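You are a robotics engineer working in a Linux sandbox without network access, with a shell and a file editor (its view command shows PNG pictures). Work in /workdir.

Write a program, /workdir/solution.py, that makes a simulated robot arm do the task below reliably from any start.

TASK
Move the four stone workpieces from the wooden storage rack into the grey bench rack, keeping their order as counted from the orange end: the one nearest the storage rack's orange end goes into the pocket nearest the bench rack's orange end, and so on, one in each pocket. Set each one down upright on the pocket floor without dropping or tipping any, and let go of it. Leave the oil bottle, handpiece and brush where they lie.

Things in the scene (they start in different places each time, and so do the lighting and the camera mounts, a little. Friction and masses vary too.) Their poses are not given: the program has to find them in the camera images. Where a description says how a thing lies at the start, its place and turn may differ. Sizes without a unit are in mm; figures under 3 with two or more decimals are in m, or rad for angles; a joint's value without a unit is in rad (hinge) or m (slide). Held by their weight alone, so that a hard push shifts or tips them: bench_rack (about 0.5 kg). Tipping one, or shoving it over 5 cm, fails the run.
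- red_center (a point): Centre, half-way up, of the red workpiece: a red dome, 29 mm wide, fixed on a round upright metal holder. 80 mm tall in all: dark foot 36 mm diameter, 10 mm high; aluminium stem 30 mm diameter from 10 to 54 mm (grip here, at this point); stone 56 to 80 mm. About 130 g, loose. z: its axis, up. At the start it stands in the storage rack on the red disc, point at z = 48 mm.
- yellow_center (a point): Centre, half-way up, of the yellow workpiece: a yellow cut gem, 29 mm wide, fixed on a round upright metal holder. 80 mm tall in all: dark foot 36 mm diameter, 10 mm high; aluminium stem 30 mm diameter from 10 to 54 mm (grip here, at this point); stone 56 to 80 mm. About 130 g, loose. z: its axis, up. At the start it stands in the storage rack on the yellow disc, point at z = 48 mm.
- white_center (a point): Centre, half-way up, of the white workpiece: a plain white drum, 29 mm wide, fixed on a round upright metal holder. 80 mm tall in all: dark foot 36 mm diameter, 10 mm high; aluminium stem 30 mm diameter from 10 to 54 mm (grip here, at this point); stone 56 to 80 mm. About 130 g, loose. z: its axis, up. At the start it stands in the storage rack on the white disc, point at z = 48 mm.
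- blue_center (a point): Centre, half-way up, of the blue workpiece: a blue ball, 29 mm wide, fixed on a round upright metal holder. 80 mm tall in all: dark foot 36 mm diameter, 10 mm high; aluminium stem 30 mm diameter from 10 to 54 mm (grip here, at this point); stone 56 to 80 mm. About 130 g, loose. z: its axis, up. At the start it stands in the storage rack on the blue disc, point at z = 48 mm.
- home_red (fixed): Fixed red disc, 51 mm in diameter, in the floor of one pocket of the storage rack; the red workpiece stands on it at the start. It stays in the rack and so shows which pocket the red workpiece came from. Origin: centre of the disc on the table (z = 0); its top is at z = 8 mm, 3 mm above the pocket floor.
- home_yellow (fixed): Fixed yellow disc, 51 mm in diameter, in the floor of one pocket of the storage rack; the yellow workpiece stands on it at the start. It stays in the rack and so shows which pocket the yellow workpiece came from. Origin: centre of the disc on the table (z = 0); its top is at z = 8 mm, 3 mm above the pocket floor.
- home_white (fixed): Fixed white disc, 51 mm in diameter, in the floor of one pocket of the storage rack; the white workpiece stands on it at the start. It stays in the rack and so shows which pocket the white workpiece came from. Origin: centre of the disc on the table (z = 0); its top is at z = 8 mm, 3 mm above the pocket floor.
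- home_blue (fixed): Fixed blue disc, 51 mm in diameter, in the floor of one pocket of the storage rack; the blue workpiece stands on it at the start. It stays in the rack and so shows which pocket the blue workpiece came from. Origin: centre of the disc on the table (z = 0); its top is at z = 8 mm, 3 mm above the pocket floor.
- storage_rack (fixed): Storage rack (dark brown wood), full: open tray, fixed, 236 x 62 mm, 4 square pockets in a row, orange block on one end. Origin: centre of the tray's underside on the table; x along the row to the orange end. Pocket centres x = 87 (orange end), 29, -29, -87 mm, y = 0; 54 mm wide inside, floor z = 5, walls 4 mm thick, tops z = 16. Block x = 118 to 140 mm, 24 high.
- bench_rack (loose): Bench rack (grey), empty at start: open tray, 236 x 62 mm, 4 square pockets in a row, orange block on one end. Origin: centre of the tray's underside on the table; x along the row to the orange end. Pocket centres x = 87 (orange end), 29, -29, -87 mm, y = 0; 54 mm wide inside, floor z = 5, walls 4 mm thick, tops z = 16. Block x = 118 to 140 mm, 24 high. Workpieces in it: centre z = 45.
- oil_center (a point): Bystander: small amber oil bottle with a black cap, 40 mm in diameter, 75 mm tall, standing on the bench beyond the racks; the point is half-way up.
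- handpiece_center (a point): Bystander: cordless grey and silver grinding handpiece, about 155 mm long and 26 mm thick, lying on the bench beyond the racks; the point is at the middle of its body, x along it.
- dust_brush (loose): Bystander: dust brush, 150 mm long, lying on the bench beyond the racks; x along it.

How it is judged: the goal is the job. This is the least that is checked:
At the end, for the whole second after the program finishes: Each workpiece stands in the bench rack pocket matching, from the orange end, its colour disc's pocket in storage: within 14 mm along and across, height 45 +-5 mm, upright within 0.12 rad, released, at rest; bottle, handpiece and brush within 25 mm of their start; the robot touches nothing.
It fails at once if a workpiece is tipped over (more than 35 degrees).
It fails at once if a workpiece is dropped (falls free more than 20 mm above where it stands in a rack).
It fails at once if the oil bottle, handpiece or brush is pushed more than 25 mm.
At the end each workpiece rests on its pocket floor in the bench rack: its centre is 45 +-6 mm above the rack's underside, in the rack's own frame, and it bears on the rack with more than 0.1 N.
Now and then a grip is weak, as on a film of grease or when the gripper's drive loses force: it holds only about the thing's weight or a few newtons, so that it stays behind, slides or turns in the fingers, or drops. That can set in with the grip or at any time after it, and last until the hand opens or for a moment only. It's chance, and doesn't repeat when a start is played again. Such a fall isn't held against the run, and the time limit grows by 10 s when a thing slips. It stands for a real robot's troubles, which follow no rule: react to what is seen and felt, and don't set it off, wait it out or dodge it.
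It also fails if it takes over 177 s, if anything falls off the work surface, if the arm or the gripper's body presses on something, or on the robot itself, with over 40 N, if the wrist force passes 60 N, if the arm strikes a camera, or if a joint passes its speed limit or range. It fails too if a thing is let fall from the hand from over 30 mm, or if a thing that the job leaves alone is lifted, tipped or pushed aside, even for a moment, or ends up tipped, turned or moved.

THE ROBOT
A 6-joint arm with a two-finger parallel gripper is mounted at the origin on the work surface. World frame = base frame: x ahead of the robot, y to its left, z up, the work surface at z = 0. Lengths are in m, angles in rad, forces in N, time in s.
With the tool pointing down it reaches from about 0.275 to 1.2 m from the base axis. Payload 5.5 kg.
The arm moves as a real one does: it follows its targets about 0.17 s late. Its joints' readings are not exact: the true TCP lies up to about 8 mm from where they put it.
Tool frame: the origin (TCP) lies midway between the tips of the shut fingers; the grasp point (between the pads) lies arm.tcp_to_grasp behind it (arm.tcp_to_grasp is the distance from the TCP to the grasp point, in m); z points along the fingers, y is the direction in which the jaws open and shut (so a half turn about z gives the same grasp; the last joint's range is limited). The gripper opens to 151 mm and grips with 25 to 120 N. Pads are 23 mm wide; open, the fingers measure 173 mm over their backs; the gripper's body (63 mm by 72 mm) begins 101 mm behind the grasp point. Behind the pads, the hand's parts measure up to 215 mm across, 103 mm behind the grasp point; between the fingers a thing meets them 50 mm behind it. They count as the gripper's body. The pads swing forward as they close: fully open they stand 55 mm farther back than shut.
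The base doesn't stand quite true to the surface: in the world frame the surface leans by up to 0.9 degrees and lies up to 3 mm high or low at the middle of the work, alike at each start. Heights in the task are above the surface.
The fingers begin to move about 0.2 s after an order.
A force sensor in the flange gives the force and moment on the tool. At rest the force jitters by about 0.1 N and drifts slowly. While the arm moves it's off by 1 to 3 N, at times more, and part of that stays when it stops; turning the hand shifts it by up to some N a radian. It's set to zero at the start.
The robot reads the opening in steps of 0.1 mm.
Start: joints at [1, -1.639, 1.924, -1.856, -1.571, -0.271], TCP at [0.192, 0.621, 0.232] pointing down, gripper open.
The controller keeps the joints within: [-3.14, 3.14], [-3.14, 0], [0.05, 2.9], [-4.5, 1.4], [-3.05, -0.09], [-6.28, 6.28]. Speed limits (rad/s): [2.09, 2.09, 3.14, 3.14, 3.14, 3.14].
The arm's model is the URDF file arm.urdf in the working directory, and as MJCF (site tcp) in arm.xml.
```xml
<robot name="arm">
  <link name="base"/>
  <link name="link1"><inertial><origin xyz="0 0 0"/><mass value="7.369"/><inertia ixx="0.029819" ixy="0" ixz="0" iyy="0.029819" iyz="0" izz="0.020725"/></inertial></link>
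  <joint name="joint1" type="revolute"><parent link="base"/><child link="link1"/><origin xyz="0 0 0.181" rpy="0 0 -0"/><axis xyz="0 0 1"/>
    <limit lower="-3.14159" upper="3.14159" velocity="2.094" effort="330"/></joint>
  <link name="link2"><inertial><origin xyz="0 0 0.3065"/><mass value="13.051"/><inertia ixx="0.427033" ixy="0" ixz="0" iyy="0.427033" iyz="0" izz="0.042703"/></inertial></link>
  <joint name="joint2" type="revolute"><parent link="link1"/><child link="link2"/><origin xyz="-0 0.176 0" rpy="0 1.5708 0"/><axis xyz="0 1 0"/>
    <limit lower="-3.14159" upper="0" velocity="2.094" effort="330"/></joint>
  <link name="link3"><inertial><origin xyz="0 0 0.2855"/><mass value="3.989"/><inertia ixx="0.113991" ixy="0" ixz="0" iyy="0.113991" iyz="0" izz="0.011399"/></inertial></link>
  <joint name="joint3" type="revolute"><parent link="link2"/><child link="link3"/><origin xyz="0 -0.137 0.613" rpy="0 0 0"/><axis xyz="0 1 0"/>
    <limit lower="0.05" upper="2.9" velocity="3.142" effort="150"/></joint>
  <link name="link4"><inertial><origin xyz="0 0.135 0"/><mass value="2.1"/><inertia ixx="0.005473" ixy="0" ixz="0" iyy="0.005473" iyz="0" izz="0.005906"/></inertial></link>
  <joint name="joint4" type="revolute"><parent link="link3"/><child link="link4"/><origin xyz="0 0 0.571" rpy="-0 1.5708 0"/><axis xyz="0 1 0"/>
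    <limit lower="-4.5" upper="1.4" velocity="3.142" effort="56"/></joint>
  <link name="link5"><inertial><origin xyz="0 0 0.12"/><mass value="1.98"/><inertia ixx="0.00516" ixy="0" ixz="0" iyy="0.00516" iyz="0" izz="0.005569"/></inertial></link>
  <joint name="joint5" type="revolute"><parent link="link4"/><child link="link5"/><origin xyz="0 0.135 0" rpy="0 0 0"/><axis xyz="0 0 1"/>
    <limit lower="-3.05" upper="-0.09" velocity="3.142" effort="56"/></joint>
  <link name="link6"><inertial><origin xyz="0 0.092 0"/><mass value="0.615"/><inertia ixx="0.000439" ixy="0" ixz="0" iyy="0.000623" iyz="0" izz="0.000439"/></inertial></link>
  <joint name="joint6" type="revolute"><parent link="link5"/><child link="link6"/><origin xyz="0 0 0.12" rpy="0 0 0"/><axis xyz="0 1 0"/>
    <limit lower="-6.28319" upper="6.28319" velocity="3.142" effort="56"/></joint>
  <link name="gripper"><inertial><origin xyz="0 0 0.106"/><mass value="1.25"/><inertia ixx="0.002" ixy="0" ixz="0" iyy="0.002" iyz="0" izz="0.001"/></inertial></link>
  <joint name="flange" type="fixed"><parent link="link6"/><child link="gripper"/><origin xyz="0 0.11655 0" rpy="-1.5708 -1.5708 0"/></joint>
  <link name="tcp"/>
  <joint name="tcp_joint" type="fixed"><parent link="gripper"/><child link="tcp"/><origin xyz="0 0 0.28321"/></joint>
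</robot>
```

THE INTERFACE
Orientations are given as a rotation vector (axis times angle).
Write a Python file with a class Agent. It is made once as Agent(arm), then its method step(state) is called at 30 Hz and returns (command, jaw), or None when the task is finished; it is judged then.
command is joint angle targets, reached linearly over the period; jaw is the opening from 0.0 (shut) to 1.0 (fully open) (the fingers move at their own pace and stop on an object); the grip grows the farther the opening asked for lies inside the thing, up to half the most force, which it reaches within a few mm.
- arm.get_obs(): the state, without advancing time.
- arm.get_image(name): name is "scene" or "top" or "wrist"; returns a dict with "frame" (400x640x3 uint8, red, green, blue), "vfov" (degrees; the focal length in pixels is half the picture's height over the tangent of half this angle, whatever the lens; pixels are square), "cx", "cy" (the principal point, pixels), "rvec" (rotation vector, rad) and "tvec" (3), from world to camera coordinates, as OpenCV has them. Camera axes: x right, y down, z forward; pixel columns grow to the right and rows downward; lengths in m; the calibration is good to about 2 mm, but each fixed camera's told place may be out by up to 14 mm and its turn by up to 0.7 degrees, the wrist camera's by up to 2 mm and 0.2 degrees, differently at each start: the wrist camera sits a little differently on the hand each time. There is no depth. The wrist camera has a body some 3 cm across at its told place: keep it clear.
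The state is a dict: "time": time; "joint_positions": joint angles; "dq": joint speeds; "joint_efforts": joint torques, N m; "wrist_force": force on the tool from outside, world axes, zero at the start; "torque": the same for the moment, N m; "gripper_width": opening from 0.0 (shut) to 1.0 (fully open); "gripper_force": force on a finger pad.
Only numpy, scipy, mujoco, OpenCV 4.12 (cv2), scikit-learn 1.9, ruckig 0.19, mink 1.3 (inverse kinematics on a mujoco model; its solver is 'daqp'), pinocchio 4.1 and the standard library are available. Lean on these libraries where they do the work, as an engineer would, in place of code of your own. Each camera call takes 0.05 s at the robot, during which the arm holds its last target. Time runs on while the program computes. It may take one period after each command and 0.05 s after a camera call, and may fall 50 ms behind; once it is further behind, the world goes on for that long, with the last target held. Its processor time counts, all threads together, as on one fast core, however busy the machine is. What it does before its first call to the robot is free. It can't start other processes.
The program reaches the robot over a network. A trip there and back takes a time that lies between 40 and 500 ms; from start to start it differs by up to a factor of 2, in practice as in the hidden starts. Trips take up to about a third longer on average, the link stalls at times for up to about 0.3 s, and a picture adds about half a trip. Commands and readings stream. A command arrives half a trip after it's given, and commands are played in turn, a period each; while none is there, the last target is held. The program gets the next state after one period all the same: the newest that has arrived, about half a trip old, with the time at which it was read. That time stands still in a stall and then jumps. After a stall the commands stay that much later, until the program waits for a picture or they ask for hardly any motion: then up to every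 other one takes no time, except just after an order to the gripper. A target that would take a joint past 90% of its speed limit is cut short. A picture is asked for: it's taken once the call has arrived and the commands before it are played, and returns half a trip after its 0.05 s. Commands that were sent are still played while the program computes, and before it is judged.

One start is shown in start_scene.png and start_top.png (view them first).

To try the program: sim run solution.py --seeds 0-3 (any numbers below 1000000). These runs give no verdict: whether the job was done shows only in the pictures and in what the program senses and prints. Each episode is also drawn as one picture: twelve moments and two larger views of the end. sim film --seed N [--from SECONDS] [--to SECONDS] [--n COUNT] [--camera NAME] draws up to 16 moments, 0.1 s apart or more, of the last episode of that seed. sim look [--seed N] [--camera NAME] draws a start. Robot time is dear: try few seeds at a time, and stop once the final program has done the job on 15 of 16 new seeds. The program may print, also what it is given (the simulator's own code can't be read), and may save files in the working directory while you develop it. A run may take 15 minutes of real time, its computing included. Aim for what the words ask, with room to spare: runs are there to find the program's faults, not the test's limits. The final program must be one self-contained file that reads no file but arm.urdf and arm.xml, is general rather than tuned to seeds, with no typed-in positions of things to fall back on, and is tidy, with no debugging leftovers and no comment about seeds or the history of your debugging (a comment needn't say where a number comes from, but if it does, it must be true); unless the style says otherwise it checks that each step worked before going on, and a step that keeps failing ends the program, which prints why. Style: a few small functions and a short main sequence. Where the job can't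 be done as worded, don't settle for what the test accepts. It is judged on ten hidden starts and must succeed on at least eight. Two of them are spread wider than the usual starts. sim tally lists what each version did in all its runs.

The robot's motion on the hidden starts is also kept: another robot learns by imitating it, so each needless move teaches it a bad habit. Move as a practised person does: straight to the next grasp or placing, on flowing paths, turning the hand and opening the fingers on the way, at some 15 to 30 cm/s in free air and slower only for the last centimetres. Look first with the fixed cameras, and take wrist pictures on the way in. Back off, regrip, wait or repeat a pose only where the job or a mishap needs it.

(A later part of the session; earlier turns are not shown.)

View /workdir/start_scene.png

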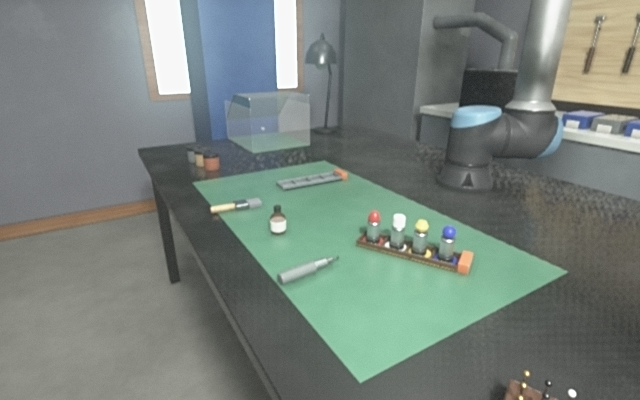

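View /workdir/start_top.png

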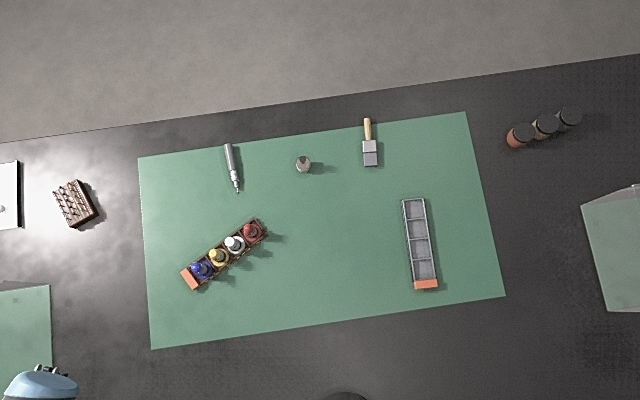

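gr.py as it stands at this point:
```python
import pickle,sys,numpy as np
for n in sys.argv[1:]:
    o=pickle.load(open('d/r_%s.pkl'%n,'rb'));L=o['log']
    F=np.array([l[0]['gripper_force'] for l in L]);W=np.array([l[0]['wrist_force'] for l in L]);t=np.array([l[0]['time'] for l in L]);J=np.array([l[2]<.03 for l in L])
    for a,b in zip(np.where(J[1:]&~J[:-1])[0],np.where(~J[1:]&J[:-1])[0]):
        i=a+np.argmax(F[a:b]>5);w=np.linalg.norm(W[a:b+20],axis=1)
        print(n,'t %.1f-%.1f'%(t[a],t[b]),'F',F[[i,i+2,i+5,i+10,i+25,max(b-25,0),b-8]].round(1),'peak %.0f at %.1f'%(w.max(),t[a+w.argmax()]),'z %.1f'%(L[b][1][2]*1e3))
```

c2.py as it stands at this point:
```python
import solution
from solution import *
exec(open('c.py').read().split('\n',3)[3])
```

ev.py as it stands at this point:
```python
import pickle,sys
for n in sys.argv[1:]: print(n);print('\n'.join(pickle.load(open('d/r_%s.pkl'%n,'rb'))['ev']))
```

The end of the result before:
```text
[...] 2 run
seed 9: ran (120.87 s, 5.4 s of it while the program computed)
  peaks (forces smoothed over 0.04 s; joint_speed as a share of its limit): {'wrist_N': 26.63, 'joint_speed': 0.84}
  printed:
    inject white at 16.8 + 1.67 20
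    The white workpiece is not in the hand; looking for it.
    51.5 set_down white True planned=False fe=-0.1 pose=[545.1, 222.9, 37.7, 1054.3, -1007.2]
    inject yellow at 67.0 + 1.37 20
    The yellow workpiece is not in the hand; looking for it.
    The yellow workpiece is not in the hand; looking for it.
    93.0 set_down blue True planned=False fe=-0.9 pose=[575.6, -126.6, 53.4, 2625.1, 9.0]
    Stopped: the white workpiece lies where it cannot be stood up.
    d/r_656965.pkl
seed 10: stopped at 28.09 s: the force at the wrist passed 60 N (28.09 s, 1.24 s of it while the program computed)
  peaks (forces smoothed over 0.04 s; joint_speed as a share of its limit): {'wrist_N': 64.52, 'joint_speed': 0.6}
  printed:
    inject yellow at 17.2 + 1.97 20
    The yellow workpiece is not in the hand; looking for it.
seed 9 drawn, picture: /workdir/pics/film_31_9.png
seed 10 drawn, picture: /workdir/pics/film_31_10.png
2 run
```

```bash
cd /workdir; python ev.py 449819 | tail -22 | head -10; python gr.py 449819 953991; python ev.py 953991 | sed -n 8,36p; python ev.py 656965 | grep -v "0.0, 0.0, -\?0.0, -\?0.0, -\?0.0, -\?0.0" | tail -n +14; sim film --seed 10 --from 19 --to 28.1 --n 16 --camera wrist; sim film --seed 9 --from 68 --to 120 --n 16 --camera wrist
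```

```text
18.7 im7 fit_rack ([-0.1, 0.2, 0.0, -2.5], 43)
18.7 im7 fit_piece ('yellow', 'H', [0.7, 1.4, -24.7, -20.7, 13.9, -0.3], 0.54)
18.7 im7 fit_piece ('yellow', 'H', [0.8, 1.7, 4.7, -18.7, 2.7, -0.2], 0.55)
22.7 im8 fit_piece ('yellow', 'H', [0.2, 0.1, -4.0, 48.8, 59.1, -2.8], 0.56)
22.7 im8 fit_piece ('yellow', 'H', [1.1, 1.3, 26.7, -2.2, 6.7, -0.0], 0.57)
22.7 set_down yellow True planned=False fe=None pose=[549.2, 265.2, 74.2, 3162.6, -18.7]
26.6 im9 fit_piece ('white', 'U', [-4.1, -2.0, -0.0, 0.0, 0.0, -0.0], 0.83)
30.3 im10 fit_rack ([-0.2, 0.5, 0.0, -0.0], 39)
30.3 im10 fit_piece ('white', 'H', [-0.2, -0.4, 26.5, -51.7, 43.1, -2.2], 0.43)
30.3 im10 fit_piece ('white', 'H', [1.3, 1.2, 5.0, -15.9, -24.4, -0.4], 0.53)
449819 t 5.1-11.8 F [12.5 14.5 14.6 14.5 14.3  6.8  6.8] peak 10 at 5.7 z 76.1
449819 t 15.2-22.7 F [10.2 14.1 14.6 14.4 14.3  7.3  7.3] peak 12 at 15.9 z 74.2
953991 t 6.2-9.3 F [10.4 14.9 14.9 14.9 14.7 14.7 14.7] peak 10 at 6.9 z 104.4
953991 t 20.9-39.5 F [53.7 55.1 55.1 55.1 54.5 69.5 69.5] peak 25 at 35.2 z 37.5
953991 t 44.1-48.9 F [12.6 14.7 14.7 14.7 14.5 14.5 11.6] peak 35 at 48.9 z 54.2
953991 t 53.6-59.9 F [12.4 14.5 14.5 14.5 14.3 11.8 11.8] peak 8 at 54.3 z 59.4
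953991 t 64.6-70.0 F [13.4 14.4 14.4 14.4 14.2 14.2 14.2] peak 12 at 70.3 z 50.0
6.3 im3 fit_piece ('yellow', 'U', [-4.9, -0.8, 0.0, 0.0, 0.0, -0.0], 0.39)
6.3 im3 fit_piece ('white', 'U', [-0.8, -1.7, 0.0, 0.0, 0.0, -0.0], 0.81)
6.3 im3 fit_piece ('red', 'U', [0.1, 2.2, 0.0, 0.0, 0.0, -0.0], 0.73)
9.3 im4 fit_rack ([2.6, 6.7, -3.0, 9.2], 36)
9.3 im4 fit_piece ('red', 'H', [-0.2, -0.0, 13.9, 77.1, 34.1, -3.6], 0.16)
9.3 im4 fit_piece ('red', 'H', [0.1, -1.2, 33.8, 34.5, -70.9, -3.1], 0.15)
9.9 set_down red False planned=True fe=None pose=[584.0, 180.6, 104.4, 1362.6, 0.0]
10.6 im5 fit_piece ('red', 'U', [0.0, 0.0, 0.0, 0.0, 0.0, -0.0], 0.1)
10.6 im5 fit_piece ('red', 'L', [7.5, -0.5, -0.0, -102.4, -181.8, -22.0], 0.23)
10.6 im5 find_piece ('red', [574.3, 215.4, 35.2, -472.6, 825.7, 307.9], 0.77)
13.1 im6 fit_piece ('red', 'L', [0.6, -0.7, -2.7, -18.7, 17.7, -90.5], 0.71)
13.1 im6 fit_piece ('red', 'L', [1.8, 0.3, -0.4, -2.8, 9.3, -47.9], 0.78)
13.1 im6 find_piece ('red', [584.7, 198.3, 22.3, -514.6, 847.3, 131.3], 0.77)
14.6 im7 fit_piece ('red', 'L', [-1.3, 2.8, 2.2, 5.8, 0.5, 18.1], 0.76)
14.6 im7 fit_piece ('red', 'L', [-0.7, 1.7, 1.3, -3.9, -4.0, 8.8], 0.77)
24.7 im8 fit_rack ([-0.3, -0.9, -0.0, -7.9], 59)
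24.7 im8 fit_piece ('red', 'H', [-1.2, -3.8, -11.9, -29.8, 37.3, -1.2], 0.61)
24.7 im8 fit_piece ('red', 'H', [-1.2, -4.0, 22.8, -26.6, 35.8, -1.1], 0.61)
31.4 im9 fit_piece ('red', 'H', [-0.2, -0.4, 21.1, -3.6, -216.8, -23.8], 0.68)
31.4 im9 fit_piece ('red', 'H', [-0.2, -0.2, 29.0, -39.0, 7.7, -0.8], 0.62)
33.4 im10 fit_rack ([-0.2, -0.1, 0.0, 0.3], 47)
33.4 im10 fit_piece ('red', 'H', [0.2, -1.7, 7.0, 28.6, 166.8, -14.2], 0.64)
33.4 im10 fit_piece ('red', 'H', [-0.2, -1.8, 34.6, 26.6, 167.4, -14.2], 0.62)
35.2 im11 fit_piece ('red', 'H', [0.3, 2.4, -3.6, 0.4, -180.4, -16.4], 0.68)
35.2 im11 fit_piece ('red', 'H', [0.7, 2.6, 18.0, -44.2, -175.8, -16.7], 0.66)
36.4 im12 fit_rack ([-6.5, -3.4, 0.0, -10.3], 19)
36.4 im12 fit_piece ('red', 'H', [-1.1, 0.6, 0.3, 83.5, -1.8, -3.3], 0.68)
36.4 im12 fit_piece ('red', 'H', [-0.2, -0.3, 24.6, 22.8, -0.9, -0.2], 0.67)
39.5 im13 fit_piece ('red', 'H', [-0.0, -0.6, -5.2, 3.9, -13.7, -0.1], 0.67)
16.2 im5 fit_piece ('blue', 'U', [1.1, -1.8, -0.0, 0.0, 0.0, -0.0], 0.73)
16.2 im5 fit_piece ('white', 'U', [2.5, -2.9, -0.0, 0.0, 0.0, -0.0], 0.87)
19.3 set_down white False planned=True fe=-0.1 pose=[547.5, 218.0, 139.9, 2601.7, 0.0]
20.3 im6 fit_piece ('white', 'U', [10.4, 0.3, -0.0, 0.0, 0.0, -0.0], 0.12)
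20.3 im6 fit_piece ('white', 'L', [-5.5, -12.0, -0.0, 403.9, 138.6, -95.8], 0.24)
20.3 im6 find_piece ('white', [562.5, 196.9, 17.1, -480.4, 874.3, -69.1], 0.58)
23.4 im7 fit_piece ('white', 'L', [-0.4, 0.4, -2.7, 6.1, 4.0, 9.2], 0.39)
23.4 im7 fit_piece ('white', 'L', [-0.9, -0.3, -6.0, -212.4, -187.3, 285.5], 0.41)
23.4 im7 find_piece ('white', [499.2, 168.6, 21.2, -863.9, 502.5, -34.7], 0.63)
25.1 im8 fit_piece ('white', 'L', [0.7, -2.0, -0.7, -4.2, -8.0, -8.7], 0.64)
25.1 im8 fit_piece ('white', 'L', [2.6, -1.7, -1.9, -1.2, -4.7, -22.9], 0.65)
35.4 im9 fit_rack ([13.8, 3.3, 0.0, 22.8], 0)
35.4 im9 fit_piece ('white', 'H', [1.9, -0.2, 21.0, 58.9, 167.4, -16.4], 0.58)
35.4 im9 fit_piece ('white', 'H', [2.1, 1.5, 25.6, 6.0, 28.2, -0.5], 0.61)
41.0 im10 fit_piece ('white', 'H', [1.2, -0.4, 21.5, 45.3, 132.8, -9.7], 0.57)
41.0 im10 fit_piece ('white', 'H', [1.4, 0.9, 46.5, 36.8, 139.7, -10.3], 0.55)
45.7 im11 fit_rack ([2.7, -8.6, 0.0, -14.5], 2)
45.7 im11 fit_piece ('white', 'H', [-0.8, -0.7, -18.3, -15.6, 140.9, -10.1], 0.82)
45.7 im11 fit_piece ('white', 'H', [-0.6, -1.2, 11.1, -17.7, 147.0, -11.0], 0.83)
50.1 im12 fit_rack ([13.8, 3.3, 0.0, 22.8], 0)
50.1 im12 fit_piece ('white', 'H', [1.7, -0.5, 20.8, 60.7, 172.5, -16.9], 0.59)
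50.1 im12 fit_piece ('white', 'H', [1.1, 0.3, 31.6, -8.6, 13.5, -0.1], 0.5)
51.5 im13 fit_piece ('white', 'H', [0.3, -1.1, -13.9, -24.3, 116.0, -7.1], 0.57)
51.5 im13 fit_piece ('white', 'H', [0.4, -0.9, 15.6, -23.3, 117.3, -7.3], 0.57)
51.5 set_down white True planned=False fe=-0.1 pose=[545.1, 222.9, 37.7, 1054.3, -1007.2]
54.8 im14 fit_piece ('blue', 'U', [2.6, -2.0, -0.0, 0.0, 0.0, -0.0], 0.72)
56.3 im15 fit_piece ('yellow', 'U', [-0.1, -0.7, -0.0, 0.0, 0.0, -0.0], 0.72)
56.3 im15 fit_piece ('blue', 'U', [2.2, -2.0, -0.0, 0.0, 0.0, -0.0], 0.79)
59.5 im16 fit_rack ([4.0, 6.1, 0.0, 32.2], 40)
59.5 im16 fit_piece ('blue', 'H', [1.2, 0.7, -0.3, -10.3, -1.4, -0.0], 0.76)
59.5 im16 fit_piece ('blue', 'H', [1.3, 0.6, 29.2, -9.4, -2.4, -0.0], 0.75)
62.2 set_down blue True planned=True fe=-0.9 pose=[501.0, 261.5, 46.6, 2625.1, 0.0]
64.9 im17 fit_piece ('yellow', 'U', [1.2, -1.0, -0.0, 0.0, 0.0, -0.0], 0.79)
66.5 im18 fit_piece ('yellow', 'U', [0.5, -0.7, -0.0, 0.0, 0.0, -0.0], 0.85)
69.3 set_down yellow False planned=True fe=-0.9 pose=[444.8, 245.8, 143.9, 2533.9, 0.0]
70.2 im19 fit_piece ('yellow', 'U', [1.7, -1.0, -0.0, 0.0, 0.0, -0.0], 0.13)
70.2 im19 fit_piece ('yellow', 'L', [-3.7, -13.0, -0.0, 148.8, 155.4, -23.4], 0.1)
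70.2 im19 find_piece ('yellow', [495.4, 209.6, 32.6, 396.9, 872.4, 285.3], 0.74)
72.8 im20 fit_piece ('yellow', 'L', [-1.1, 0.9, 0.8, -2.3, 3.1, -6.6], 0.7)
72.8 im20 fit_piece ('yellow', 'L', [-0.6, 1.2, -1.2, 2.1, 6.3, -23.9], 0.76)
77.5 im21 fit_piece ('yellow', 'L', [6.1, -5.4, -0.0, -299.8, -113.0, -52.7], 0.14)
77.5 im21 find_piece ('yellow', [493.8, 211.3, 31.2, 384.5, 844.7, 372.4], 0.74)
79.2 im22 fit_piece ('yellow', 'L', [0.6, 1.4, -4.1, 22.3, 36.3, -130.7], 0.74)
79.2 im22 fit_piece ('yellow', 'L', [-0.3, 0.2, 1.8, 8.9, 3.0, -27.9], 0.78)
80.5 im23 fit_piece ('blue', 'L', [-5.6, 9.2, -0.0, -12.1, 11.1, -0.1], 0.63)
89.8 im24 fit_rack ([13.6, 3.7, 0.0, 22.8], 0)
89.8 im24 fit_piece ('blue', 'H', [0.9, 0.4, -2.9, 10.5, 32.0, -0.6], 0.74)
89.8 im24 fit_piece ('blue', 'H', [1.0, 0.3, 26.6, 11.5, 31.1, -0.5], 0.74)
93.0 im25 fit_piece ('blue', 'H', [0.7, 0.5, -3.4, 25.0, 3.9, -0.3], 0.74)
93.0 im25 fit_piece ('blue', 'H', [0.8, 0.4, 26.3, 25.7, 4.7, -0.3], 0.73)
93.0 set_down blue True planned=False fe=-0.9 pose=[575.6, -126.6, 53.4, 2625.1, 9.0]
96.0 im26 fit_piece ('yellow', 'L', [-2.4, 4.3, 0.0, 41.2, -246.7, -31.8], 0.15)
96.0 im26 find_piece ('yellow', [496.2, 212.0, 26.6, 431.5, 893.3, 126.2], 0.76)
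98.5 im27 fit_piece ('yellow', 'L', [-1.7, 1.1, 5.5, -9.0, -0.9, 32.8], 0.75)
98.5 im27 fit_piece ('yellow', 'L', [-0.3, -0.0, -2.9, -7.7, 1.7, 10.6], 0.77)
99.9 im28 fit_piece ('white', 'L', [3.0, -6.3, -0.0, -154.2, 80.6, -15.2], 0.27)
99.9 im28 find_piece ('white', [559.3, 219.1, 17.3, -271.0, -950.9, -149.8], 0.74)
102.7 im29 fit_piece ('white', 'L', [0.8, 0.6, -3.7, -3.9, -0.4, 9.8], 0.48)
102.7 im29 fit_piece ('white', 'L', [0.1, 5.7, 9.9, -29.6, 19.4, 337.4], 0.46)
102.7 im29 find_piece ('white', [567.8, 183.8, 53.9, -287.9, 447.8, 846.5], 0.63)
106.0 im30 fit_piece ('white', 'L', [-1.8, -1.0, 0.0, -45.1, -97.7, 29.0], 0.39)
106.0 im30 fit_piece ('white', 'L', [-9.6, -0.2, -24.4, -12.6, 23.0, -14.5], 0.59)
106.0 im30 find_piece ('white', [560.2, 206.4, 20.3, -309.1, -947.3, 83.9], 0.85)
108.8 im31 fit_piece ('white', 'L', [-1.9, 3.2, 7.9, -32.1, 18.1, 58.3], 0.69)
108.8 im31 fit_piece ('white', 'L', [-0.4, 2.4, -3.7, -19.6, 6.1, -8.5], 0.67)
108.8 im31 find_piece ('white', [570.0, 175.6, 20.3, -754.2, 652.1, 77.3], 0.62)
113.4 im32 fit_piece ('white', 'L', [-0.5, -6.3, 10.3, -37.1, -89.3, 161.7], 0.49)
113.4 im32 fit_piece ('white', 'L', [-1.1, 0.6, -0.4, 70.0, 34.1, 112.4], 0.57)
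115.7 im33 fit_piece ('white', 'L', [7.8, -3.9, 0.0, -73.8, 31.5, -3.2], 0.25)
115.7 im33 find_piece ('white', [551.7, 219.2, 20.6, 50.9, -967.5, -247.7], 0.69)
118.5 im34 fit_piece ('white', 'L', [-2.7, -3.6, 12.5, -87.8, -30.1, 189.8], 0.45)
118.5 im34 fit_piece ('white', 'L', [5.1, -4.4, -3.6, -302.1, 78.3, 257.6], 0.6)
118.5 im34 find_piece ('white', [839.4, 942.4, 19.5, 754.4, -655.2, 40.7], 0.61)
picture: /workdir/pics/part_3_10.png
picture: /workdir/pics/part_4_9.png
```

View /workdir/pics/part_3_10.png

```bash
cd /workdir; cat > im.py <<'E'
from c2 import *
import sys
T=[]
for a in sys.argv[1:]:
    n,I=a.split(':');o=pickle.load(open('d/r_%s.pkl'%n,'rb'))
    for i in I.split(','):
        g=o['ims'][int(i)]['frame'][:360,90:550].copy();cv2.putText(g,n+':'+i,(3,15),0,.5,(255,255,0));T.append(g)
sheet(T,4)
E
python im.py 449819:10 953991:7,8,9,12,13 656965:6,7,8,9,10,11,13,16,20,23
```

View /workdir/m.png

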